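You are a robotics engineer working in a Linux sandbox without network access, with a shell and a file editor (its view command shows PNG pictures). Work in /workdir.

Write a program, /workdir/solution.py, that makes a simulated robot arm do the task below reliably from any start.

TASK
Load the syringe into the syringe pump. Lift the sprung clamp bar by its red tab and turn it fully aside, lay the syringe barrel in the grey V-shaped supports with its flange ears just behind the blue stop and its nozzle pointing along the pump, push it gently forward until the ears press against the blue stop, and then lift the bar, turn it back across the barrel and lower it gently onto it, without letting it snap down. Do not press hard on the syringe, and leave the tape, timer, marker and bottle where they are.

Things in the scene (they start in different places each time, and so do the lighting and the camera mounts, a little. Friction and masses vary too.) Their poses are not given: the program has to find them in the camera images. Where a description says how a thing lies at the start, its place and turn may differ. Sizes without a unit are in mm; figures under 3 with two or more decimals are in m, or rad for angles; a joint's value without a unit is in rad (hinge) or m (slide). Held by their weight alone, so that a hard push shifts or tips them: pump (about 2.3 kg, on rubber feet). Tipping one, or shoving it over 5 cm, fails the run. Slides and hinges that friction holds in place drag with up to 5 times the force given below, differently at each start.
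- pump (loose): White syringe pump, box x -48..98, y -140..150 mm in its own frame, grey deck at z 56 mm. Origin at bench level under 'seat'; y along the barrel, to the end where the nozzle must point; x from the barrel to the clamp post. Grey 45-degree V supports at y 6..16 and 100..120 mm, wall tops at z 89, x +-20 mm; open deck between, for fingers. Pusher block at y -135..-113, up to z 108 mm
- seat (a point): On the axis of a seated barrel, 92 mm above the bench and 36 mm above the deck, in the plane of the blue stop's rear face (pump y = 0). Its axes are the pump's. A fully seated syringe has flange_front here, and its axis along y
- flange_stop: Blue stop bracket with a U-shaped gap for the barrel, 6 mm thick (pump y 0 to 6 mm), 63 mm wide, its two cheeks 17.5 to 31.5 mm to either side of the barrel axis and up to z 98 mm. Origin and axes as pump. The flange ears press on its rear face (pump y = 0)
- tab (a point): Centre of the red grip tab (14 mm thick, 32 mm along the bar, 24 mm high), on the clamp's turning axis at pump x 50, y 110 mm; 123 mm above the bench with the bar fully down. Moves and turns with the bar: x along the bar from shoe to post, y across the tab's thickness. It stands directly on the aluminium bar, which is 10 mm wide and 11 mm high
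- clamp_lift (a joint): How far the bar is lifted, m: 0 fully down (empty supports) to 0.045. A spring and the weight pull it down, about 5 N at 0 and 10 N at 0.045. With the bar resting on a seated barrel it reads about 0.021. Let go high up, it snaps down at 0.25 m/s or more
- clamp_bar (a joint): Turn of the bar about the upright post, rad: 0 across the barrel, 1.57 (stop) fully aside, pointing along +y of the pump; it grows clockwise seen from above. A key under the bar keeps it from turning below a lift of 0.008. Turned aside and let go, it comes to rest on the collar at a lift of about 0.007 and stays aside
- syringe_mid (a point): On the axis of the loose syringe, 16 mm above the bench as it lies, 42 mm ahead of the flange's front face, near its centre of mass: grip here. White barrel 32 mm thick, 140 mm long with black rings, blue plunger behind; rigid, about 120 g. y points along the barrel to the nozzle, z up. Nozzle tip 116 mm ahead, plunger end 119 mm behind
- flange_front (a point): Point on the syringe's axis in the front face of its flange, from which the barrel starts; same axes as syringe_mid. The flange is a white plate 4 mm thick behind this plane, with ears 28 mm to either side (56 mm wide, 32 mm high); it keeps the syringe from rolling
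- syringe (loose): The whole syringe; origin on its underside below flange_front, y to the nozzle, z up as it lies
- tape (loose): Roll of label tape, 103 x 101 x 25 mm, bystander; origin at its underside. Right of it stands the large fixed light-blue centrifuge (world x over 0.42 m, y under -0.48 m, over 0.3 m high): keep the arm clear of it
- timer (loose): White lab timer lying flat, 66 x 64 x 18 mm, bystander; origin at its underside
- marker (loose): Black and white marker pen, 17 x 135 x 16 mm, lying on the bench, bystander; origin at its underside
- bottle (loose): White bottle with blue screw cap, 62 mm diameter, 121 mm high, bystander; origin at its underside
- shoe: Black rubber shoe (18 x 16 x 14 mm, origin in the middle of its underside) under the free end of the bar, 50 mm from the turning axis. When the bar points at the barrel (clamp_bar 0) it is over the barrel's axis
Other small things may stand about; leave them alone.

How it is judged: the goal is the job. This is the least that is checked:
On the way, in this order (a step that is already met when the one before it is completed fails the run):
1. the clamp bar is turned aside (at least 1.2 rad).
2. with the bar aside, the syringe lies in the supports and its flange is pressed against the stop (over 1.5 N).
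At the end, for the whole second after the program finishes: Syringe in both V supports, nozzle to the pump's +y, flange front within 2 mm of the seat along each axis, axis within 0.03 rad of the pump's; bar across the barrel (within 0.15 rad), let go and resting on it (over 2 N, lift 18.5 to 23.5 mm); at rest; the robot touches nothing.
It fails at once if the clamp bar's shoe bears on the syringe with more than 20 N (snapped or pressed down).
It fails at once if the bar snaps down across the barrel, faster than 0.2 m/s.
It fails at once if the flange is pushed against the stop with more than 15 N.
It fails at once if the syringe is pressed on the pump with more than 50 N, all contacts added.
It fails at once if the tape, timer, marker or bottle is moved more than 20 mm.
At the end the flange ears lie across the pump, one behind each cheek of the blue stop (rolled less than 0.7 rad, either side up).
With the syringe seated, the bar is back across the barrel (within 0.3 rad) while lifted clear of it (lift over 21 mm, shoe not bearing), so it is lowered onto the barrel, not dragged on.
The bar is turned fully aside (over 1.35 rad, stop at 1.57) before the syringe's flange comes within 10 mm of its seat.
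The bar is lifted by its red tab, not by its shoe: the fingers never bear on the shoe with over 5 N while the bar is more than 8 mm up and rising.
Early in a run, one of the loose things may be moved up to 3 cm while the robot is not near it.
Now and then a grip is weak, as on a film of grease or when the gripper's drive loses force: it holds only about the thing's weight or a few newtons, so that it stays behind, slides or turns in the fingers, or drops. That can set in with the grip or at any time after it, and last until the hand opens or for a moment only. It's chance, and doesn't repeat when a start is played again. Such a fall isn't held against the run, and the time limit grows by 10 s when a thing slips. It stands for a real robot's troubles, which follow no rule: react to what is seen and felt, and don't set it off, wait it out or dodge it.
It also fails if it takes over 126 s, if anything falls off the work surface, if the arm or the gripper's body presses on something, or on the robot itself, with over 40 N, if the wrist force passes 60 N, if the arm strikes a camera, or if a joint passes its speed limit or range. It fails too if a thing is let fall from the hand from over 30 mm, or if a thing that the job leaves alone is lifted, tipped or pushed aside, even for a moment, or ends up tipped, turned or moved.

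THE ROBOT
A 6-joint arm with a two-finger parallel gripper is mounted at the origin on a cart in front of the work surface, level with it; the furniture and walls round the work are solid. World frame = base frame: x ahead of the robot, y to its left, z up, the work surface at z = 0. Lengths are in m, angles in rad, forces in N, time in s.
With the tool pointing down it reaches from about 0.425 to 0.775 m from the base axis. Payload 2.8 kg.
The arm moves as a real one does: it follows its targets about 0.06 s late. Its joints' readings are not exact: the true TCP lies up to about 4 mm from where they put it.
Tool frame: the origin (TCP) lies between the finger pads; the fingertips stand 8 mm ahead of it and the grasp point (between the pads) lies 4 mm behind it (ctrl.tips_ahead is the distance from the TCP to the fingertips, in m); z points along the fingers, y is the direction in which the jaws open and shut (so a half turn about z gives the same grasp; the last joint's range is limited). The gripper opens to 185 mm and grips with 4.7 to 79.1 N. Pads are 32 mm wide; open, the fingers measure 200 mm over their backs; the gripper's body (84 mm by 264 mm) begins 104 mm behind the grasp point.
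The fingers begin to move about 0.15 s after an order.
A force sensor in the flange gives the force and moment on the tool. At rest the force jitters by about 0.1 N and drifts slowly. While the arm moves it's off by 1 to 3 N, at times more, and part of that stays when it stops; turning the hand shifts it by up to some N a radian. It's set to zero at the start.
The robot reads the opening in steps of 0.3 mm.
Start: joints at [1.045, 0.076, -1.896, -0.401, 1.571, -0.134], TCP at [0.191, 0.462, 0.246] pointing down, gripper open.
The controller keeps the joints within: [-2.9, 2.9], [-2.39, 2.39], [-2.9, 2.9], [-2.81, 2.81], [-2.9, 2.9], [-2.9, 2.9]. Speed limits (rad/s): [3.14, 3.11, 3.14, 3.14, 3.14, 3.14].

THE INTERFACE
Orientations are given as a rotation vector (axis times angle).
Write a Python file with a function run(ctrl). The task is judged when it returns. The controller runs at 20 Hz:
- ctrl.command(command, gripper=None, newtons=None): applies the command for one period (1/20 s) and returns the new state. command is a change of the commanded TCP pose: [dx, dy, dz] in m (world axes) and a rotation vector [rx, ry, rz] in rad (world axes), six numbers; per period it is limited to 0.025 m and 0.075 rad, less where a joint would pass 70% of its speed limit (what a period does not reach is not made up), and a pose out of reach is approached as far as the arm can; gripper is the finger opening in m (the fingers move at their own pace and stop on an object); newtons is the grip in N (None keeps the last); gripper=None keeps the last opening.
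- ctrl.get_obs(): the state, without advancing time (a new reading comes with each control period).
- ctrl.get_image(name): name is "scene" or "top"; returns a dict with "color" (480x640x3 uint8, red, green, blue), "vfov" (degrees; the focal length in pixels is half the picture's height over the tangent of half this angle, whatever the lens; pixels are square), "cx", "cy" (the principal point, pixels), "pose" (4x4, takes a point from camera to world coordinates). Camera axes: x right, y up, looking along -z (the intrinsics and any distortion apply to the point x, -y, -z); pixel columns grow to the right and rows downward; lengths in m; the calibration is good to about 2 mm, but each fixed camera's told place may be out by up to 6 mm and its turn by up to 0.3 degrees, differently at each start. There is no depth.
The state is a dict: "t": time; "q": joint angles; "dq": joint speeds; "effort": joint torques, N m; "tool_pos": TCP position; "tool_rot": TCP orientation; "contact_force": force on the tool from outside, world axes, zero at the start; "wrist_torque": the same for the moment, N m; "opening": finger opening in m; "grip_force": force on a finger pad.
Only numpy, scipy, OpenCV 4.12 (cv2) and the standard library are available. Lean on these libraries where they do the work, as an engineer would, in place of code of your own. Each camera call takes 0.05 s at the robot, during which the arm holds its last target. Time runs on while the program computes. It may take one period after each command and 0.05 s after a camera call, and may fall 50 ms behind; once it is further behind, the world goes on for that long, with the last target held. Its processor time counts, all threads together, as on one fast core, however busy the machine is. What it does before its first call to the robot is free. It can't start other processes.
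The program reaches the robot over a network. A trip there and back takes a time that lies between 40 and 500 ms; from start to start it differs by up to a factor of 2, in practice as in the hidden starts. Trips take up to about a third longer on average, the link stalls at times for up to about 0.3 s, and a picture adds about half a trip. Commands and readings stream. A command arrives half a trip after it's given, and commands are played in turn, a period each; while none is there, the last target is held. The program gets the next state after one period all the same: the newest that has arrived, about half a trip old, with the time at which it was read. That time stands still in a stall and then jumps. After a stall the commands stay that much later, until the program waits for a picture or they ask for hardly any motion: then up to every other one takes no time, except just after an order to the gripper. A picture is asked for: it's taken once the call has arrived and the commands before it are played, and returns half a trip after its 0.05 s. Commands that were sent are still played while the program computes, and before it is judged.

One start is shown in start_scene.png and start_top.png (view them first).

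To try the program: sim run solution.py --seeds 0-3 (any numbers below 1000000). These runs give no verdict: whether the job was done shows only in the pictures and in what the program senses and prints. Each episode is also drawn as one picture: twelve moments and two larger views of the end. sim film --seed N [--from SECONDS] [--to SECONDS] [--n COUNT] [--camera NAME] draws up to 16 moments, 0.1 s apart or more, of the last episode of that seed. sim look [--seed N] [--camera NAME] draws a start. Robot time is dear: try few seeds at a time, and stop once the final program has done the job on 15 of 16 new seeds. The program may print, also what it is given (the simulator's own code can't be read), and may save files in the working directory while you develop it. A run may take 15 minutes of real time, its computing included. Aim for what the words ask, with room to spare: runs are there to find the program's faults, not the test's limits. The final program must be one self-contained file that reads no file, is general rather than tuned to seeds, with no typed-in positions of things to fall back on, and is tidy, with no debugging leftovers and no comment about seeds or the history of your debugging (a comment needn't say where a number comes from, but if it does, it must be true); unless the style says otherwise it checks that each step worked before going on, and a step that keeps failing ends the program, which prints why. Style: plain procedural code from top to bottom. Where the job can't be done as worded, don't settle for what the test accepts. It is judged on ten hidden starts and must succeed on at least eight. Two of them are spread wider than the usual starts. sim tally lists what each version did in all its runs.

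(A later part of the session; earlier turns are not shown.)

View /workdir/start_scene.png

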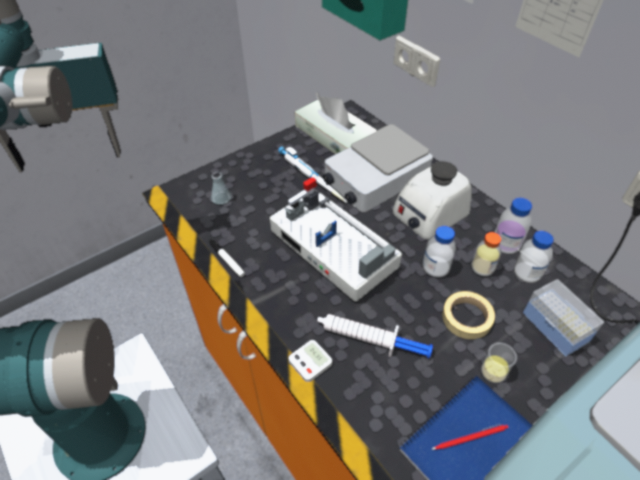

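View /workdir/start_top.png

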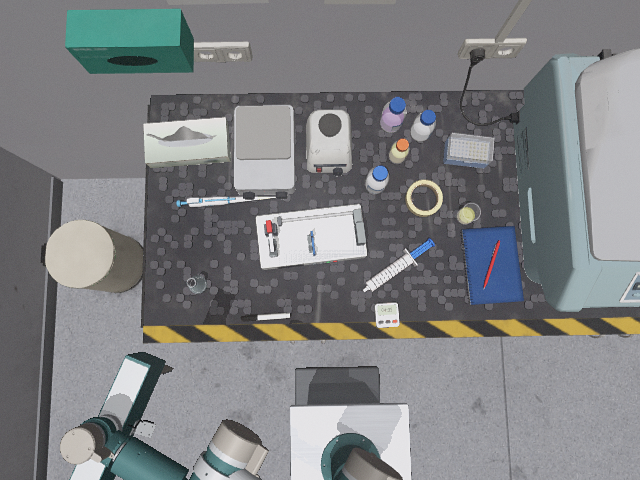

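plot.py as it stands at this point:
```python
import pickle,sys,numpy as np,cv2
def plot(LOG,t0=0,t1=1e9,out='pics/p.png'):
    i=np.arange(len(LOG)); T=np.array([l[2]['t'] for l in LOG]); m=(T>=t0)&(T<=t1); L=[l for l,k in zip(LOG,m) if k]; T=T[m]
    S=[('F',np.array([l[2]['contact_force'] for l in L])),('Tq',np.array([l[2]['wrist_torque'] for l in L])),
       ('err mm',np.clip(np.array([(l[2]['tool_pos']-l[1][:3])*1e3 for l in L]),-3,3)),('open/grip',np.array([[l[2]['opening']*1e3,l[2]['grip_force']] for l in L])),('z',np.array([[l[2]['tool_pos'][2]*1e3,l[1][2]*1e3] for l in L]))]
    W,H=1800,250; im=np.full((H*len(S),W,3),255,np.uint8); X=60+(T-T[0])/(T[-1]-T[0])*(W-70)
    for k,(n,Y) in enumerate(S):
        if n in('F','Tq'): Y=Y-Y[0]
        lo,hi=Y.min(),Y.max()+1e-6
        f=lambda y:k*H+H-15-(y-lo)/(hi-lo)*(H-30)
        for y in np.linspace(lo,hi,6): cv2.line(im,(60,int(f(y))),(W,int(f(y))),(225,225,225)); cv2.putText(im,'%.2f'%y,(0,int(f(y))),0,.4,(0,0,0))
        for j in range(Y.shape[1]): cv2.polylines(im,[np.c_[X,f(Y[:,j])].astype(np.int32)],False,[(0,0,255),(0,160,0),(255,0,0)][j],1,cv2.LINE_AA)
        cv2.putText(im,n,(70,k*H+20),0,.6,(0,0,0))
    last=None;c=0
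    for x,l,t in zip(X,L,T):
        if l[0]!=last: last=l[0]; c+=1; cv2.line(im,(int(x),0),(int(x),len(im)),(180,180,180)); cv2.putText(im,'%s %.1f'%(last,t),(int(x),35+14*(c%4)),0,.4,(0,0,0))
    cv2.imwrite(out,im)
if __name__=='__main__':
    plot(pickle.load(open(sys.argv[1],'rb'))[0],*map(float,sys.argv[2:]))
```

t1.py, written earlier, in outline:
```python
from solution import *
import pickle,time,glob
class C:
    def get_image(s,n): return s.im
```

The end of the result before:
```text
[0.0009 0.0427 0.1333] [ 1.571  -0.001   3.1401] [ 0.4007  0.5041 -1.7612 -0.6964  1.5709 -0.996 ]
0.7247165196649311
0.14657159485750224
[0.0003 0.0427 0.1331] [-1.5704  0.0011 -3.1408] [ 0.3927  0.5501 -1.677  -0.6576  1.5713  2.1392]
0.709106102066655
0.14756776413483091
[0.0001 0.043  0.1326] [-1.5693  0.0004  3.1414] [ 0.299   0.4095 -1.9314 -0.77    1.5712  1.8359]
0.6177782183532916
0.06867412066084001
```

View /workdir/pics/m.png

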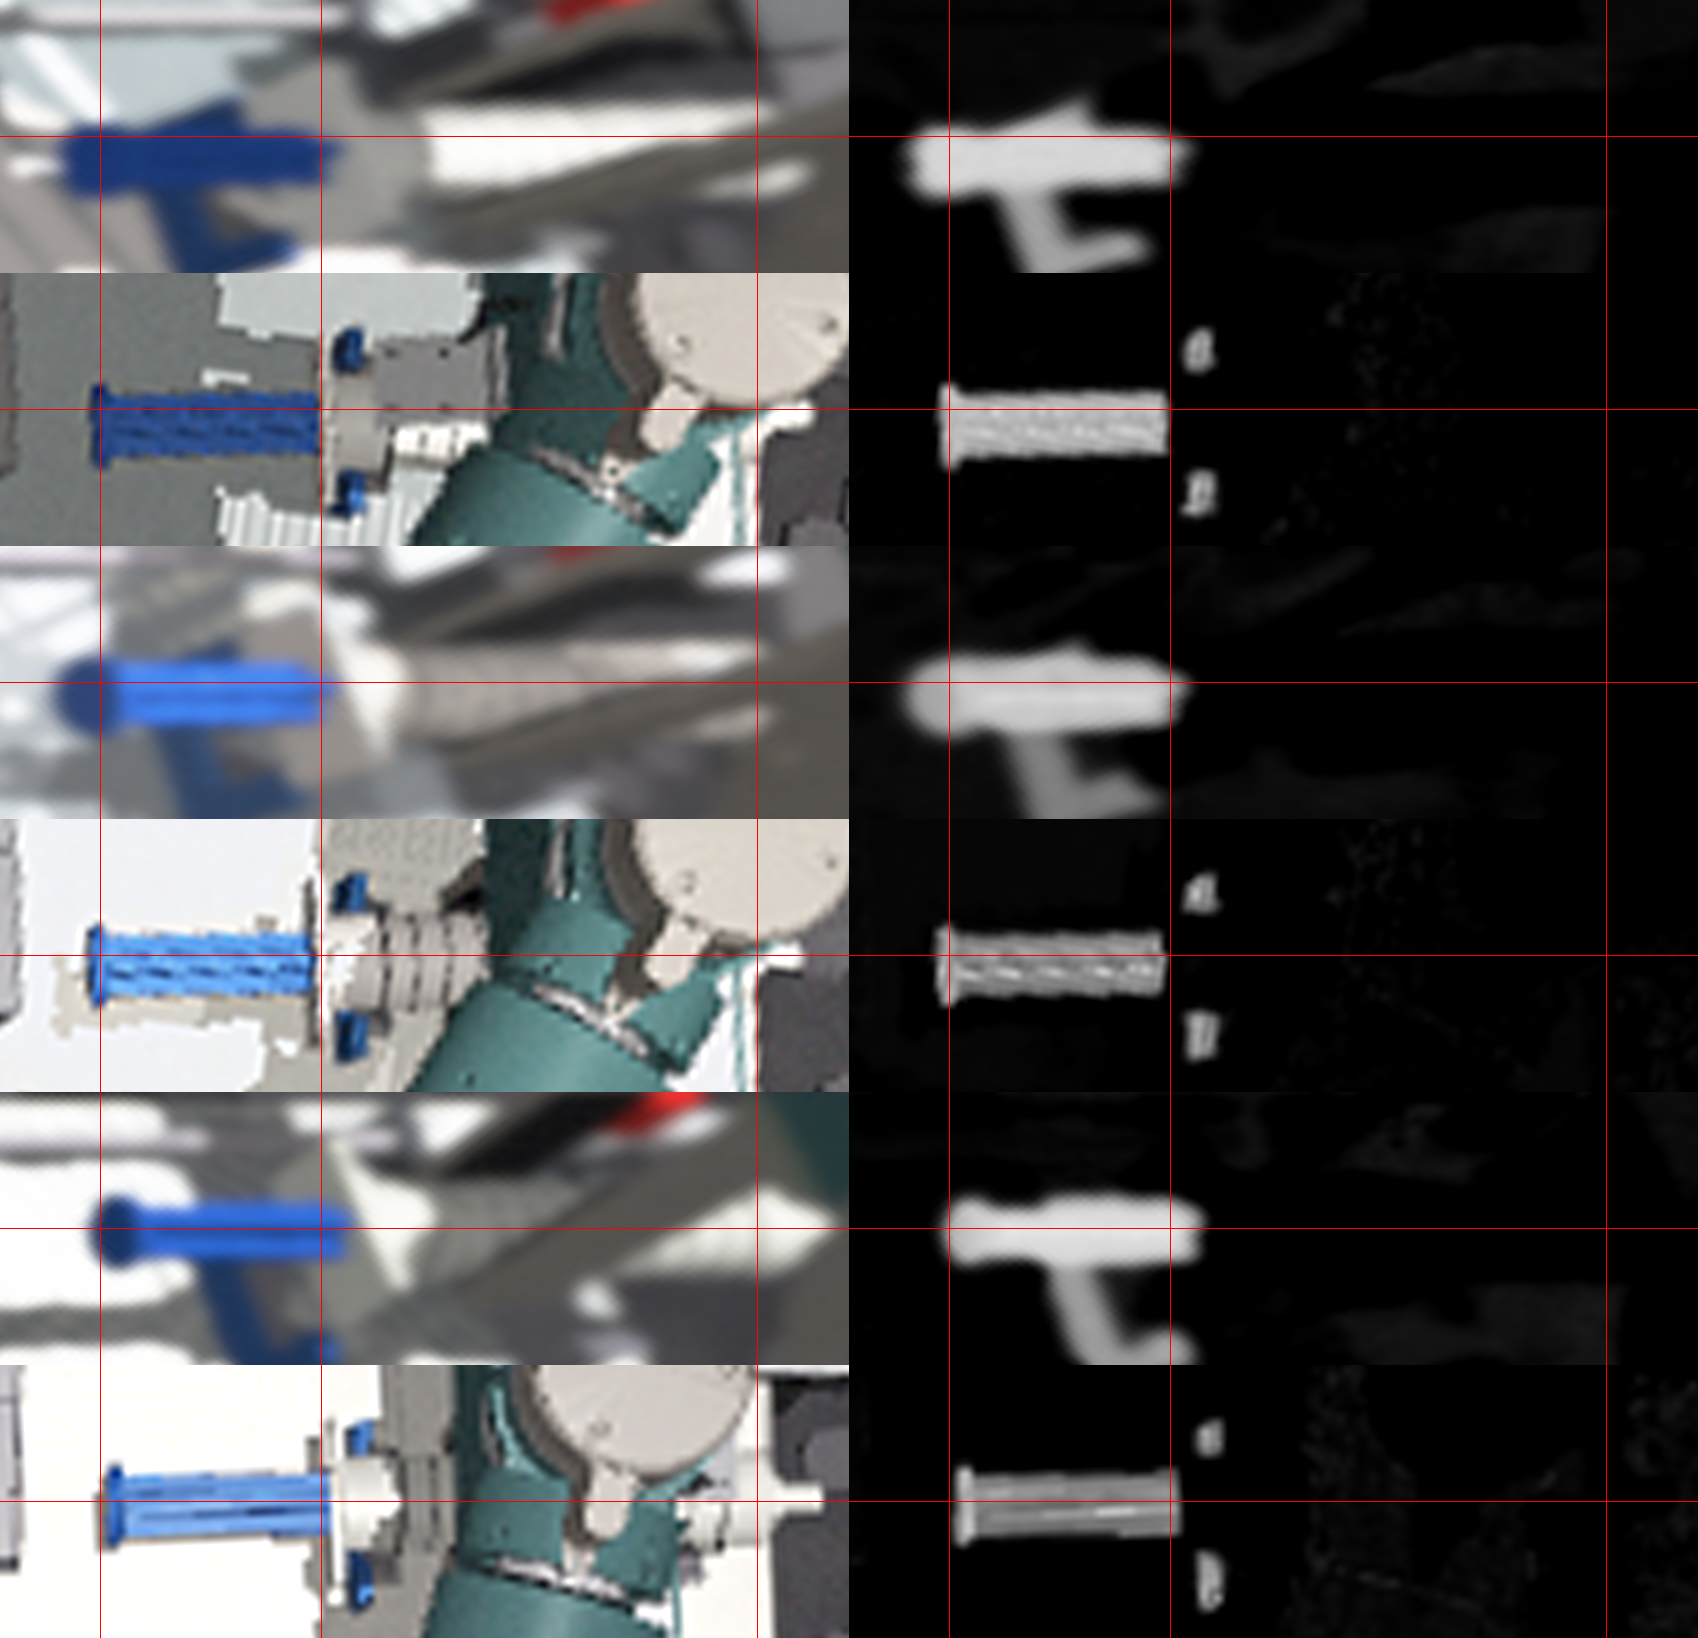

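```bash
cd /workdir; python3 plot.py logs/0.0990.pkl 7 48; cat > t5.py <<'E'
from t1 import *
for f in ('0.0990','0.1150','0.1085'):
    L,I=pickle.load(open(f'logs/{f}.pkl','rb')); print(f)
    last=None
    for i,l in enumerate(L[:-1]):
        if L[i+1][0]!=l[0] and 8<l[2]['t']<34 or (f=='0.1085' and L[i+1][0]!=l[0] and l[2]['t']>34):
            o=l[2]; print('  %.1f %-15s'%(o['t'],l[0]),l[1],np.round((o['tool_pos']-l[1][:3])*1e3,1),np.round(mean_force([o]),1),'%.1f'%(o['opening']*1e3))
E
python3 t5.py
```

View /workdir/pics/p.png

```text
0.0990
  8.9 locate_pump     [0.5954 0.3542 0.1492 1.406 ] [0.1 0.1 0.1] [-0.  -0.   0.2] 0.3
  12.4 creep           [0.5954 0.3542 0.1409 1.406 ] [0.8 0.4 2. ] [-5.3 -3.   9.6] 0.3
  12.7 locate_pump     [0.5954 0.3542 0.1481 1.406 ] [ 0.8  0.4 -5.1] [-5.3 -3.   9.9] 0.3
  13.6 open_jaws       [0.5954 0.3542 0.1481 1.406 ] [0.1 0.1 0.1] [-0.  -0.  -0.3] 66.3
  14.5 locate_pump     [0.5955 0.3539 0.1251 1.406 ] [-0.2  0.2 -0. ] [-0.  -0.   0.3] 70.0
  14.7 feel_tab        [0.5955 0.3539 0.1251 1.406 ] [0.  0.3 0.1] [ 0.  -0.   0.6] 70.0
  15.6 close_jaws      [0.5955 0.3539 0.1251 1.406 ] [-0.3  0.6  0.1] [-9.7 -0.5  6.1] 44.2
  18.3 locate_pump     [ 0.5884  0.3551  0.1251 -0.1648] [ 0.9 -0.9 -0.1] [ 0.1 -0.1  0.6] 70.0
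  18.6 feel_tab        [ 0.5884  0.3551  0.1251 -0.1648] [ 0.4 -0.1  0.5] [ 0.  -0.  -0.3] 70.0
  19.5 close_jaws      [ 0.5884  0.3551  0.1251 -0.1648] [ 0.4 -0.7  0.5] [-3.6 -4.9  2.3] 14.1
  20.5 grip_tab        [ 0.5882  0.354   0.1251 -0.1648] [-0.2  0.5  0.5] [-1.3 -6.1  0.9] 13.8
  25.0 raise_and_turn  [ 0.5882  0.354   0.1391 -1.7198] [-0.3  0.4  0.4] [-2.4 -0.3 -7.3] 13.8
  31.0 creep           [ 0.5882  0.354   0.1242 -1.7198] [4.  0.9 8.4] [-11.3  -6.4   1.5] 13.8
  31.7 open_jaws       [ 0.5882  0.354   0.1242 -1.7198] [4.8 1.2 8. ] [ 0.  -0.1  0.7] 37.8
  32.2 swing_bar       [ 0.5882  0.354   0.1971 -1.7198] [ -3.7  -2.9 -64.8] [ 0.1 -0.2 -1.8] 39.9
  34.0 park            [ 0.36    0.45    0.2101 -1.7   ] [ 75.  -31.1  -2.5] [-0.  -0.1 -1.3] 39.9
0.1150
  9.1 creep           [0.61   0.3562 0.1406 1.3959] [0.6 0.7 2.3] [-6.8 -3.4 11.7] 0.3
  9.2 locate_pump     [0.61   0.3562 0.1481 1.3959] [ 0.6  0.7 -5.2] [-6.8 -3.5 12. ] 0.3
  10.2 open_jaws       [0.61   0.3562 0.1481 1.3959] [-0.2  0.4 -0. ] [ 0.1 -0.  -0.3] 65.7
  11.3 locate_pump     [0.6098 0.3561 0.1251 1.3959] [-0.4  0.3 -0.1] [ 0.1 -0.1  0.2] 70.0
  11.5 feel_tab        [0.6098 0.3561 0.1251 1.3959] [-0.2  0.4  0. ] [ 0.1 -0.1  0.6] 70.0
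  12.4 close_jaws      [0.6098 0.3561 0.1251 1.3959] [0.3 0.3 0.4] [ 1.3  0.2 -1.3] 31.9
  15.2 locate_pump     [ 0.6101  0.356   0.1251 -0.1745] [-0.1  0.4  0.4] [0.1 0.5 0. ] 70.0
  15.4 feel_tab        [ 0.6101  0.356   0.1251 -0.1745] [-0.1  0.4  0.4] [0.1 0.5 0.3] 70.0
  16.5 close_jaws      [ 0.6101  0.356   0.1251 -0.1745] [-0.6  1.6  0.6] [ 0.8  3.2 -3.1] 14.1
  17.5 grip_tab        [ 0.6105  0.3577  0.1251 -0.1745] [ 1.3 -0.8  2.2] [ 0.1  0.7 -0. ] 31.0
  23.4 raise_and_turn  [ 0.6105  0.3577  0.1391 -1.7263] [-0.7 -0.3 -0.5] [-2.4 -2.7 -6.5] 13.8
  28.5 creep           [ 0.6105  0.3577  0.1259 -1.7263] [1.9 0.9 7.7] [-9.1 -5.9  1.5] 13.8
  29.2 open_jaws       [ 0.6105  0.3577  0.1259 -1.7263] [3.  1.8 8.1] [0.8 0.6 0.6] 35.6
  29.8 swing_bar       [ 0.6105  0.3577  0.1971 -1.7263] [ -2.5  -0.5 -70.3] [ 0.8  0.6 -1.9] 39.9
  31.8 park            [ 0.36    0.45    0.2101 -1.7   ] [ 73.  -26.2  -1. ] [1.  0.5 0.5] 39.9
0.1085
  8.7 open_jaws       [0.5619 0.2923 0.1481 1.6047] [0.1 0.1 0.3] [-0.1 -0.  -1.4] 64.8
  9.6 locate_pump     [0.5619 0.2922 0.1251 1.6047] [-0.2  0.4  0.1] [-0.1 -0.  -0.2] 70.0
  9.8 feel_tab        [0.5619 0.2922 0.1251 1.6047] [-0.   0.5  0.2] [-0.1 -0.   0. ] 70.0
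  10.6 close_jaws      [0.5619 0.2922 0.1251 1.6047] [-0.2  0.5  0.1] [-9.8 -0.6  7.3] 34.1
  13.2 locate_pump     [0.5599 0.2921 0.1251 0.0341] [ 0.4 -0.1  0.2] [ 0.  -0.1 -0.8] 70.0
  13.4 feel_tab        [0.5599 0.2921 0.1251 0.0341] [ 0.4 -0.   0.6] [ 0.  -0.2 -0.6] 70.0
  14.3 close_jaws      [0.5599 0.2921 0.1251 0.0341] [-0.6  2.5  0.9] [ 2.5  8.9 -5.4] 16.3
  15.6 grip_tab        [0.5597 0.2964 0.1251 0.0341] [0.2 0.2 1. ] [ 0.  -0.2 -0.7] 28.2
  20.1 raise_and_turn  [ 0.5597  0.2964  0.1391 -1.5209] [-0.4 -0.4 -0.8] [-3.8 -3.6 -7.9] 13.8
  24.6 creep           [ 0.5597  0.2964  0.128  -1.5209] [0.8 0.  4.9] [-11.8  -6.8   2.6] 13.8
  25.1 open_jaws       [ 0.5597  0.2964  0.128  -1.5209] [2.2 0.9 5.7] [-0.2 -0.3  0. ] 36.2
  25.6 swing_bar       [ 0.5597  0.2964  0.1971 -1.5209] [ -3.2  -1.  -47.9] [-0.1 -0.2 -0.9] 39.9
  27.4 park            [ 0.36    0.45    0.2101 -1.5209] [ 28.9 -21.6  -0.2] [-0.4 -0.1 -0.9] 39.9
  33.1 pick_up         [ 0.5147 -0.1369  0.0161 -0.5897] [ 0.2 -0.3  0.3] [ 0.  -0.2  0.6] 47.0
  33.8 close_jaws      [ 0.5147 -0.1369  0.0161 -0.5897] [-0.   0.1  0.2] [ 0.  -0.  -0.4] 31.6
  34.9 pick_up         [ 0.5147 -0.1369  0.1451 -0.5897] [ -1.8   0.8 -29.6] [-0.  -0.2 -1.7] 31.6
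  38.1 carry_to_pump   [ 0.512   0.2268  0.1321 -1.5384] [0.1 1.  0.5] [-0.1 -0.3 -2. ] 31.6
  40.4 lay_down        [ 0.512   0.2268  0.0941 -1.5384] [0.2 0.2 2.9] [-0.1 -0.3 -1.9] 31.9
  43.2 creep           [ 0.512   0.2268  0.091  -1.5384] [0.4 0.2 1.1] [-5.  -2.1  6.3] 31.9
  43.7 open_jaws       [ 0.512   0.2268  0.091  -1.5384] [0.3 0.2 0.8] [-0.1 -0.3 -0.7] 39.0
  44.1 lay_down        [ 0.512   0.2268  0.1321 -1.5384] [ -4.   -1.1 -37.6] [-0.3 -0.3 -3. ] 43.9
  48.5 push_home       [ 0.5141  0.1619  0.0921 -1.5384] [ 0.4 -0.4  0.9] [ 0.6 -0.9 -0.2] 31.9
  51.6 creep           [ 0.5139  0.1654  0.0921 -1.5384] [ 0.2 -0.4  0.7] [-2.2 -6.1  1.5] 31.9
  52.7 push_home       [ 0.5142  0.1574  0.1901 -1.5384] [ -3.    0.2 -56. ] [-0.1 -0.2 -0.5] 31.9
  55.2 close_clamp     [ 0.5597  0.2964  0.1321 -1.5226] [-0.1  0.3  0.2] [-0.1 -0.3 -0.4] 39.9
  55.4 feel_tab        [ 0.5597  0.2964  0.1321 -1.5226] [0.  0.3 0.3] [-0.1 -0.3 -0.1] 39.9
  56.1 close_jaws      [ 0.5597  0.2964  0.1321 -1.5226] [0.1 0.2 0.3] [ 0.1 -0.4  0.1] 14.1
  56.8 grip_tab        [ 0.5597  0.2964  0.1321 -1.5226] [0.1 0.2 0.3] [ 0.1 -0.5  0. ] 13.8
  61.6 raise_and_turn  [0.5599 0.2964 0.1531 0.0224] [-1.  -0.1 -1.6] [ 6.3  4.5 -9.3] 13.8
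  68.0 creep           [0.5599 0.2964 0.1445 0.0224] [-0.1  0.4  1.4] [-11.1  -4.   -0.8] 13.8
  68.6 open_jaws       [0.5599 0.2964 0.1445 0.0224] [1.3 0.9 2.6] [-0.  -0.1 -0.1] 35.0
```

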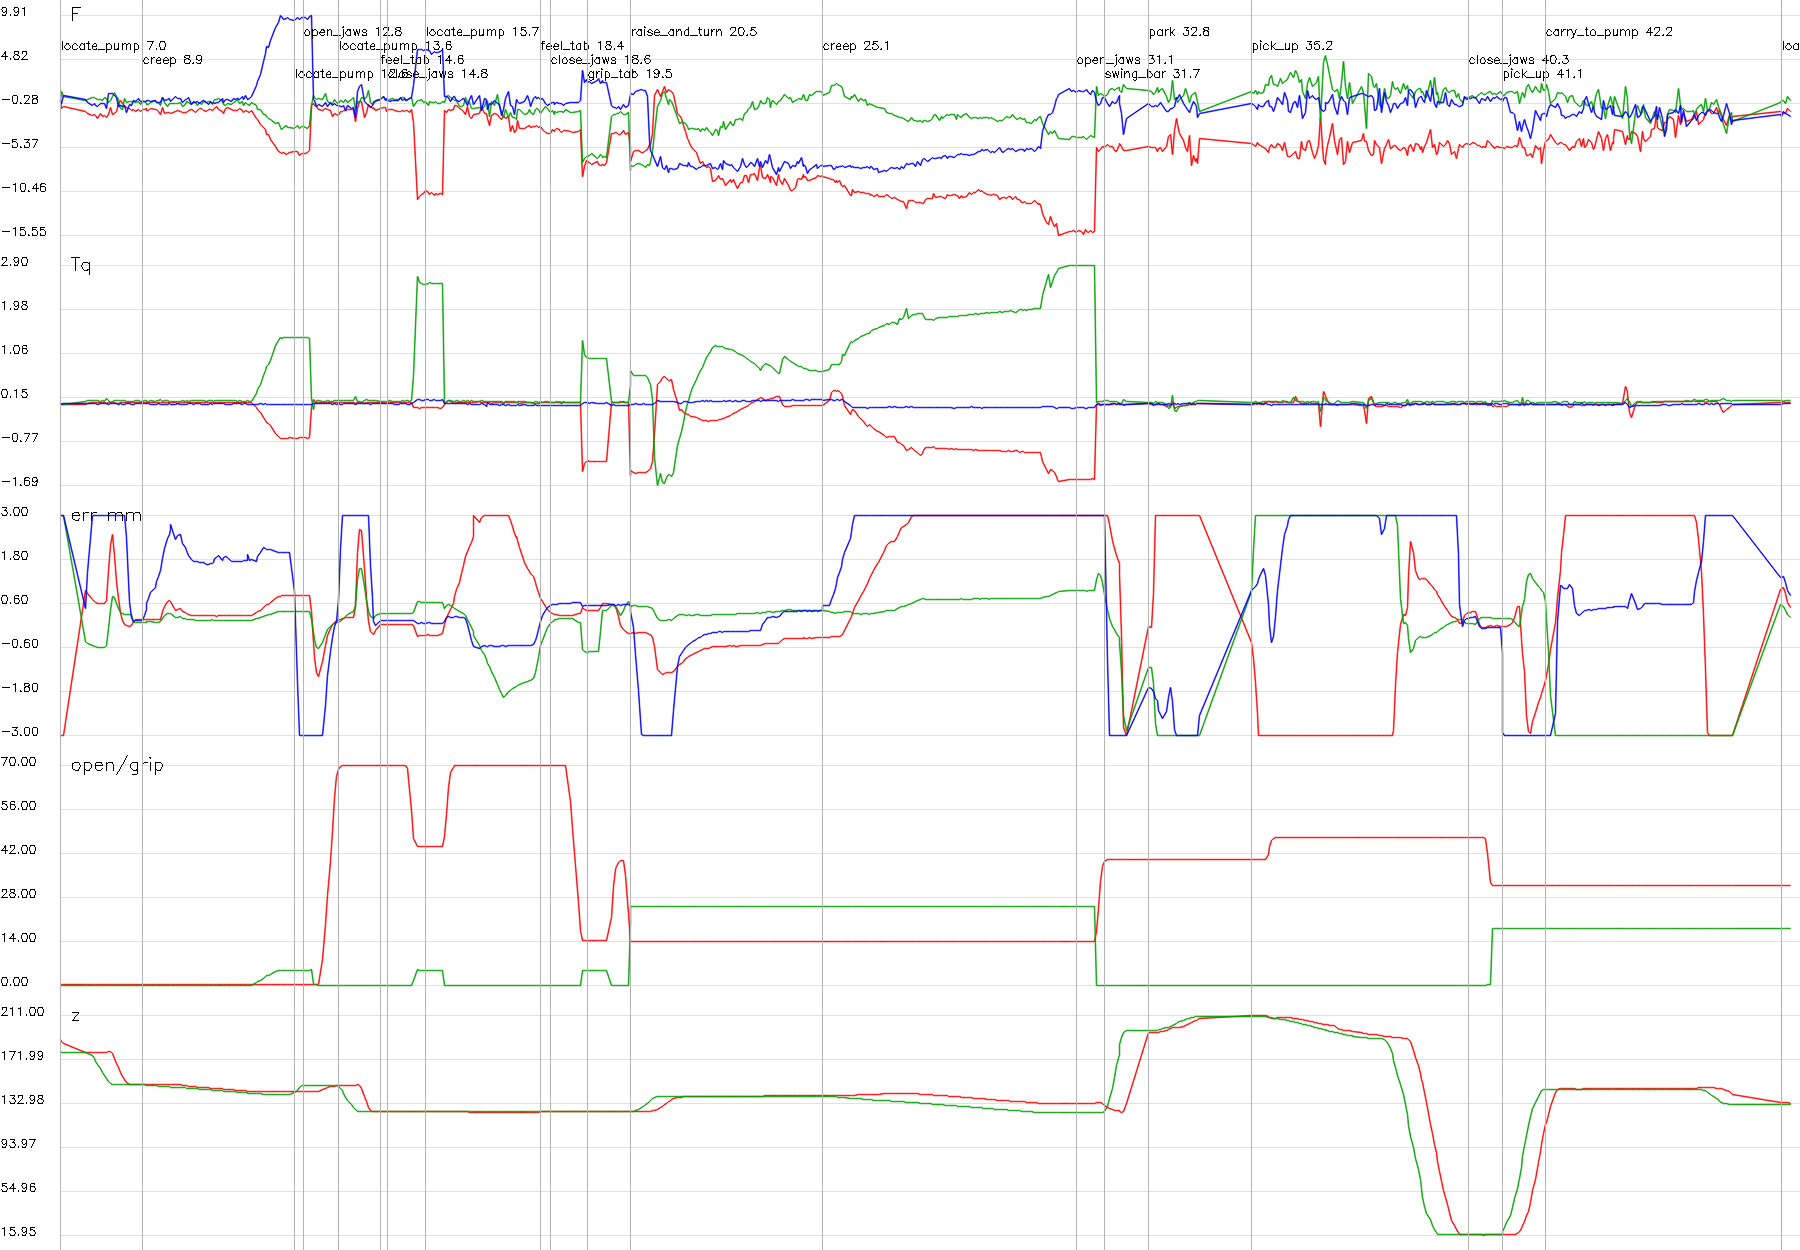

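```bash
cd /workdir; cat > kin.py <<'E'
import pickle,numpy as np,cv2,sys
from scipy.optimize import least_squares
L,I=pickle.load(open('logs/0.0990.pkl','rb'))
Q=np.array([l[2]['q'] for l in L]); P=np.array([l[2]['tool_pos'] for l in L])
def fk(p,Q):
    a,b,h,d,w,t=p; q1,q2,q3,q4=Q.T[:4]; ph=q2-q3+q4
    r=a*np.sin(q2)+b*np.sin(q2-q3)+w*np.sin(ph)+t*np.cos(ph); z=h+a*np.cos(q2)+b*np.cos(q2-q3)+w*np.cos(ph)-t*np.sin(ph)
    return np.c_[r*np.cos(q1)-d*np.sin(q1),r*np.sin(q1)+d*np.cos(q1),z]
s=least_squares(lambda p:(fk(p,Q[::5])-P[::5]).ravel(),[.4,.35,.15,.07,.1,.3]); print(s.x,np.abs(s.fun).max()); par=s.x
def ik(x,q):
    f=lambda u:np.array([[u[0],u[1],u[2],np.pi/2-u[1]+u[2]]])
    return f(least_squares(lambda u:fk(par,f(u))[0]-x,q[:3]).x)[0]
L,I=pickle.load(open(sys.argv[1],'rb')); t0,t1=map(float,sys.argv[2:4]); lag=int(sys.argv[4])
idx=[i for i,l in enumerate(L) if t0<l[2]['t']<t1]
T=np.array([L[i][2]['t'] for i in idx]); q=np.array([L[i][2]['q'][:4] for i in idx]); e=np.array([L[i][2]['effort'][:4] for i in idx]); qt=np.array([ik(L[i-lag][1][:3],L[i][2]['q']) for i in idx])
W,H=1800,200; im=np.full((H*6,W,3),255,np.uint8); X=60+(T-T[0])/(T[-1]-T[0])*(W-70)
for k,(n,Y) in enumerate([(f'q{j+1} mrad',np.c_[q[:,j],qt[:,j]]*1e3) for j in (1,2,3)]+[(f'effort{j+1}',e[:,[j]]) for j in (1,2,3)]):
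    lo,hi=Y.min(),Y.max(); f=lambda y:k*H+H-15-(y-lo)/(hi-lo)*(H-30)
    for y in np.linspace(lo,hi,6): cv2.line(im,(60,int(f(y))),(W,int(f(y))),(225,225,225)); cv2.putText(im,'%.1f'%y,(0,int(f(y))),0,.4,(0,0,0))
    for j in range(Y.shape[1]): cv2.polylines(im,[np.c_[X,f(Y[:,j])].astype(np.int32)],False,[(0,0,255),(0,160,0)][j],1,cv2.LINE_AA)
    cv2.putText(im,n,(70,k*H+20),0,.6,(0,0,0))
for t in range(int(t0)+1,int(t1)): x=int(np.interp(t,T,X)); cv2.line(im,(x,0),(x,len(im)),(220,220,220)); cv2.putText(im,str(t),(x,10),0,.4,(0,0,0))
cv2.imwrite('pics/p.png',im)
E
python3 kin.py logs/0.0990.pkl 8 32.3 10
```

View /workdir/pics/p.png

```text
[0.36393995 0.27750006 0.26357991 0.06681055 0.21232997 0.2716498 ] 0.0007248146206918493
```

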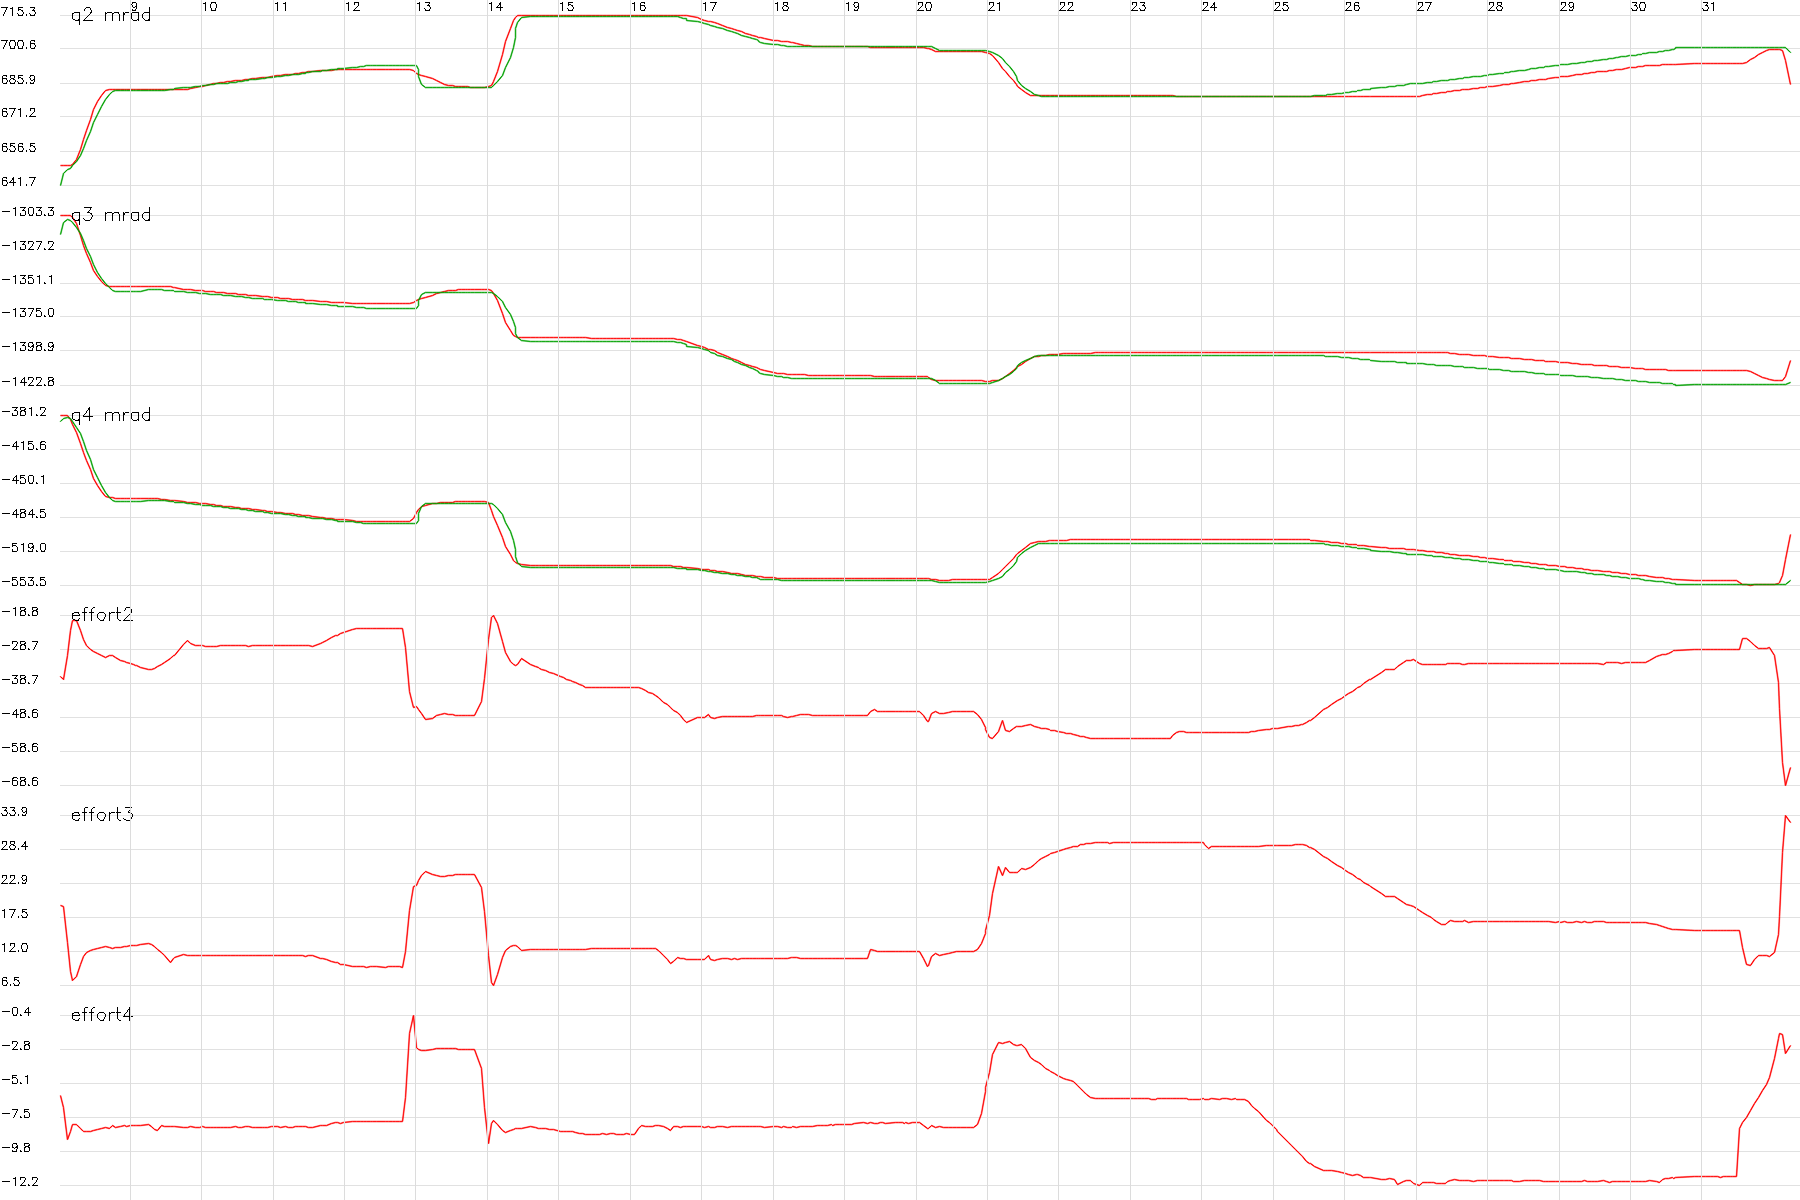

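```bash
cd /workdir; python3 kin.py logs/0.1085.pkl 55 69 7; cp pics/p.png pics/p1.png; python3 plot.py logs/0.1085.pkl 55 69; cat > t6.py <<'E'
from t1 import *
for f,a,b in (('logs/0.1085.pkl',61,68.8),('e2.pkl',85,92),('logs/0.1150.pkl',23,29.5)):
    L,I=pickle.load(open(f,'rb')); print(f); last=0
    F0=mean_force([[l for l in L if l[2]['t']>b-.05][0][2]])
    for l in L:
        o=l[2]
        if a<o['t']<b and o['t']>last+0.24:
            last=o['t']; F=mean_force([o])-F0; print('  %.2f'%o['t'],'z %.1f'%(o['tool_pos'][2]*1e3),np.round((o['tool_pos']-l[1][:3])*1e3,1),np.round(F,1),'%.1f'%np.linalg.norm(F),np.round(o['effort'][:4],1))
E
python3 t6.py
```

View /workdir/pics/p1.png

```text
[0.36393995 0.27750006 0.26357991 0.06681055 0.21232997 0.2716498 ] 0.0007248146206918493
logs/0.1085.pkl
  61.01 z 151.4 [-1.  -0.1 -1.7] [ 6.2  4.4 -9.2] 11.9 [  4.5 -47.1  24.2  -2.6]
  61.25 z 151.4 [-1.  -0.1 -1.7] [ 6.3  4.6 -8.5] 11.5 [  4.5 -47.1  24.2  -2.6]
  61.57 z 151.4 [-1.  -0.1 -1.6] [ 6.4  4.7 -8.9] 11.9 [  4.5 -47.2  24.2  -2.6]
  61.81 z 151.4 [-1.  -0.1 -1.3] [ 6.3  4.7 -8.9] 11.9 [  4.5 -47.1  24.2  -2.6]
  62.06 z 151.4 [-1.  -0.1 -0.9] [ 6.4  4.7 -8.9] 11.9 [  4.5 -45.4  23.3  -3.4]
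  62.32 z 151.4 [-1.  -0.1 -0.6] [ 6.3  4.7 -8.6] 11.6 [  4.5 -43.5  22.3  -4.3]
  62.56 z 151.4 [-1.  -0.1 -0.2] [ 6.3  4.7 -8.8] 11.8 [  4.5 -41.7  21.3  -5.2]
  62.85 z 151.4 [-1.  -0.1  0.2] [ 6.3  4.7 -8.5] 11.6 [  4.5 -39.3  20.   -6.5]
  63.13 z 151.4 [-1.  -0.1  0.7] [ 6.4  4.7 -8.8] 11.9 [  4.5 -37.3  18.9  -7.5]
  63.39 z 151.4 [-1.  -0.1  1. ] [ 6.2  4.6 -8.8] 11.7 [  4.5 -35.6  18.   -8.1]
  63.65 z 151.6 [-0.7  0.   1.6] [ 1.5  2.5 -8.9] 9.4 [  3.9 -30.8  17.2  -9.4]
  63.92 z 151.1 [-0.4  0.2  1.5] [-4.3 -0.9 -8.1] 9.2 [  3.5 -28.7  16.7 -11.1]
  64.17 z 150.3 [-0.3  0.3  1.1] [-6.6 -1.9 -8.3] 10.8 [  3.3 -28.9  15.5 -11.9]
  64.41 z 149.9 [-0.3  0.3  1. ] [-5.8 -1.6 -7.9] 9.9 [  3.3 -28.7  16.2 -11.6]
  64.65 z 149.5 [-0.3  0.3  1.1] [-5.8 -1.6 -7.5] 9.6 [  3.3 -28.8  16.2 -11.6]
  64.90 z 149.2 [-0.3  0.3  1.1] [-5.8 -1.6 -7.4] 9.5 [  3.3 -28.7  16.2 -11.6]
  65.17 z 148.8 [-0.3  0.3  1.1] [-6.1 -1.7 -7.2] 9.6 [  3.3 -28.4  16.  -11.6]
  65.46 z 148.3 [-0.3  0.3  1. ] [-5.9 -1.6 -7.6] 9.8 [  3.3 -28.7  16.2 -11.6]
  65.71 z 148.1 [-0.3  0.3  1.1] [-6.  -1.6 -7.3] 9.6 [  3.3 -28.6  16.1 -11.6]
  65.95 z 147.7 [-0.3  0.3  1.1] [-6.  -1.7 -7.4] 9.6 [  3.3 -28.7  16.1 -11.6]
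  66.22 z 147.3 [-0.3  0.3  1.1] [-6.  -1.7 -7.1] 9.5 [  3.3 -28.6  16.1 -11.6]
  66.47 z 146.9 [-0.3  0.3  1.1] [-6.  -1.7 -6.8] 9.3 [  3.3 -28.6  16.1 -11.6]
  66.74 z 146.5 [-0.3  0.3  1.1] [-6.  -1.7 -6.5] 9.0 [  3.3 -28.6  16.1 -11.6]
  67.00 z 146.2 [-0.3  0.3  1.2] [-6.6 -2.  -6.2] 9.3 [  3.3 -28.3  15.9 -11.6]
  67.24 z 146.1 [-0.2  0.3  1.4] [-8.5 -2.7 -3.8] 9.7 [  3.3 -27.2  15.8 -11.6]
  67.71 z 145.9 [-0.1  0.4  1.4] [-11.1  -3.8  -0.5] 11.7 [  3.3 -25.7  15.4 -11.7]
  67.95 z 145.9 [-0.1  0.4  1.4] [-11.1  -3.8  -0.5] 11.8 [  3.3 -25.7  15.5 -11.7]
  68.27 z 145.9 [-0.1  0.4  1.4] [-11.1  -3.8  -0.5] 11.7 [  3.3 -25.8  15.5 -11.7]
  68.52 z 147.0 [1.2 0.8 2.5] [0.1 0.1 0. ] 0.2 [  3.2 -25.2  15.2  -7.6]
  68.76 z 146.9 [ 1.2  0.8 -9.1] [0. 0. 0.] 0.0 [  2.7 -23.1  13.7  -8. ]
e2.pkl
  85.03 z 154.8 [0.8 1.1 1.7] [-4.6  1.3 -9.3] 10.5 [ -5.6 -49.5  16.6 -11.3]
  85.27 z 154.6 [0.8 1.1 1.5] [-2.5  1.  -8.6] 9.0 [ -6.7 -50.2  14.8 -10.5]
  85.53 z 154.7 [0.7 0.9 2. ] [-0.8  3.2 -8.8] 9.4 [ -7.2 -48.5  14.  -10. ]
  85.83 z 154.6 [0.6 0.8 2.4] [ 0.2  4.3 -8.7] 9.7 [ -7.6 -46.4  13.5  -9.5]
  86.08 z 154.4 [0.6 0.8 2.8] [ 0.2  4.6 -8.8] 10.0 [ -7.8 -42.7  13.3  -9.5]
  86.38 z 154.3 [0.6 0.8 3.3] [-0.3  4.5 -9.1] 10.1 [ -7.8 -39.8  13.5  -9.7]
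  86.64 z 154.2 [0.6 0.8 3.8] [-0.6  4.4 -8.9] 10.0 [ -7.9 -34.7  13.5  -9.7]
  86.92 z 153.5 [0.6 0.8 3.6] [-0.1  4.6 -8.8] 9.9 [ -8.3 -28.   13.2  -9.6]
  87.17 z 152.7 [0.6 0.8 3.4] [ 0.   4.7 -8.3] 9.5 [ -8.3 -27.5  13.1  -9.5]
  87.43 z 152.2 [0.6 0.8 3.4] [ 0.1  4.6 -7.9] 9.1 [ -8.3 -27.5  13.1  -9.5]
  87.68 z 151.7 [0.6 0.8 3.4] [ 0.1  4.6 -7.7] 9.0 [ -8.3 -27.5  13.1  -9.5]
  87.95 z 151.2 [0.6 0.8 3.4] [ 0.   4.6 -7.7] 8.9 [ -8.3 -27.5  13.1  -9.5]
  88.21 z 150.7 [0.6 0.8 3.4] [-0.1  4.6 -7.7] 9.0 [ -8.3 -27.5  13.1  -9.5]
  88.48 z 150.1 [0.6 0.8 3.3] [-0.1  4.6 -7.4] 8.7 [ -8.3 -27.5  13.1  -9.5]
  88.77 z 149.6 [0.6 0.8 3.4] [-0.2  4.6 -7.2] 8.5 [ -8.3 -27.4  13.   -9.5]
  89.06 z 149.0 [0.6 0.8 3.4] [-0.2  4.6 -7.4] 8.7 [ -8.3 -27.4  13.   -9.5]
  89.31 z 148.5 [0.6 0.8 3.4] [-0.3  4.6 -7.3] 8.6 [ -8.3 -27.4  13.   -9.5]
  89.57 z 148.0 [0.6 0.8 3.4] [-0.3  4.6 -7. ] 8.4 [ -8.3 -27.4  13.   -9.5]
  89.88 z 147.4 [0.6 0.8 3.4] [-0.4  4.5 -7. ] 8.4 [ -8.3 -27.4  12.9  -9.5]
  90.14 z 147.0 [0.7 0.8 3.5] [-1.4  4.4 -6.3] 7.8 [ -8.3 -26.8  12.7  -9.5]
  90.38 z 146.7 [0.9 0.9 3.4] [-4.8  3.6 -0.2] 6.0 [ -8.5 -24.1  11.6  -9.2]
  90.65 z 146.5 [1.1 1.  3.2] [-6.5  3.1  2.2] 7.6 [ -8.5 -22.6  11.5  -9.1]
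  90.92 z 146.5 [1.1 1.  3.2] [-6.5  3.1  2. ] 7.5 [ -8.5 -22.7  11.4  -9.2]
  91.17 z 146.5 [1.1 1.  3.2] [-6.5  3.2  1.8] 7.4 [ -8.5 -22.7  11.5  -9.2]
  91.41 z 146.5 [1.1 1.  3.2] [-6.4  3.2  2.1] 7.5 [ -8.5 -22.7  11.4  -9.1]
  91.68 z 146.3 [ 1.8 -0.2  3. ] [ 0.  -0.1 -0.3] 0.3 [ -4.5 -23.   10.2  -7.4]
  91.94 z 144.8 [ 1.3 -0.6  0.3] [ 0.  -0.  -0.3] 0.3 [ -4.8 -23.3  10.6  -5.8]
logs/0.1150.pkl
  23.07 z 138.6 [-0.7 -0.3 -0.5] [-3.1 -3.3 -7. ] 8.3 [  5.8 -55.5  29.8  -6.2]
  23.31 z 138.6 [-0.7 -0.3 -0.5] [-3.1 -3.3 -6.9] 8.3 [  5.8 -55.5  29.8  -6.2]
  23.57 z 138.6 [-0.7 -0.3  0.1] [-3.1 -3.3 -6.6] 8.0 [  5.8 -55.5  29.8  -6.2]
  23.83 z 138.6 [-0.7 -0.3  0.9] [-3.1 -3.3 -6.5] 8.0 [  5.8 -55.   29.6  -6.4]
  24.10 z 138.6 [-0.7 -0.3  1.6] [-3.1 -3.3 -6.8] 8.2 [  5.8 -51.4  27.5  -8.1]
  24.37 z 138.6 [-0.7 -0.3  2.4] [-3.1 -3.3 -6.6] 8.0 [  5.8 -48.   25.5 -10. ]
  24.61 z 138.6 [-0.6 -0.2  3.1] [-3.  -3.3 -7.7] 8.9 [  5.8 -45.1  23.7 -11.1]
  24.87 z 139.1 [-0.1  0.   4.4] [-3.6 -3.4 -7.5] 9.0 [  5.8 -41.9  21.8 -11.1]
  25.12 z 139.4 [0.2 0.2 5.4] [-4.3 -3.7 -7.6] 9.5 [  5.8 -39.5  20.4 -11.3]
  25.38 z 139.8 [0.7 0.4 6.7] [-5.2 -3.9 -7.4] 9.9 [  5.8 -36.   18.4 -11.6]
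  25.66 z 140.1 [1.2 0.6 8. ] [-6.2 -4.1 -7.1] 10.2 [  5.8 -33.8  16.3 -11.7]
  25.91 z 139.3 [1.2 0.6 7.9] [-5.7 -3.7 -6.5] 9.4 [  5.8 -34.3  16.7 -11.5]
  26.15 z 138.6 [1.2 0.6 7.8] [-5.8 -3.8 -6. ] 9.2 [  5.8 -34.3  16.6 -11.5]
  26.41 z 137.8 [1.2 0.6 7.8] [-5.9 -3.8 -6.6] 9.7 [  5.8 -34.3  16.6 -11.6]
  26.66 z 137.1 [1.2 0.6 7.8] [-6.  -3.9 -6.5] 9.6 [  5.8 -34.2  16.6 -11.6]
  26.90 z 136.4 [1.2 0.6 7.8] [-6.1 -3.8 -5.9] 9.3 [  5.8 -34.2  16.6 -11.6]
  27.15 z 135.6 [1.2 0.7 7.8] [-6.2 -3.9 -5.6] 9.2 [  5.8 -34.2  16.7 -11.6]
  27.41 z 134.9 [1.3 0.7 7.8] [-6.3 -4.  -5.1] 9.0 [  5.8 -34.1  16.6 -11.6]
  27.67 z 134.1 [1.3 0.7 7.7] [-6.4 -4.  -5.4] 9.2 [  5.8 -34.1  16.6 -11.6]
  27.94 z 133.7 [1.4 0.7 7.8] [-9.  -5.6 -1.7] 10.8 [  5.8 -32.1  16.2 -11.7]
  28.20 z 133.6 [1.8 0.9 7.7] [-9.3 -6.2  0.2] 11.2 [  5.8 -30.8  15.3 -11.3]
  28.46 z 133.6 [1.9 0.9 7.7] [-9.8 -6.5  1.3] 11.8 [  5.8 -30.3  15.  -11.3]
  28.70 z 133.6 [1.9 0.9 7.7] [-9.8 -6.4  1.4] 11.8 [  5.8 -30.3  15.  -11.2]
  28.96 z 133.6 [1.9 0.9 7.7] [-9.8 -6.5  1.3] 11.8 [  5.8 -30.3  15.  -11.2]
  29.21 z 134.0 [3.  1.8 8.1] [ 0.  -0.   0.4] 0.4 [  4.6 -27.3   9.8  -8. ]
  29.47 z 127.9 [  0.5   0.7 -38.7] [0. 0. 0.] 0.0 [  3.7 -30.   11.5  -8.3]
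```

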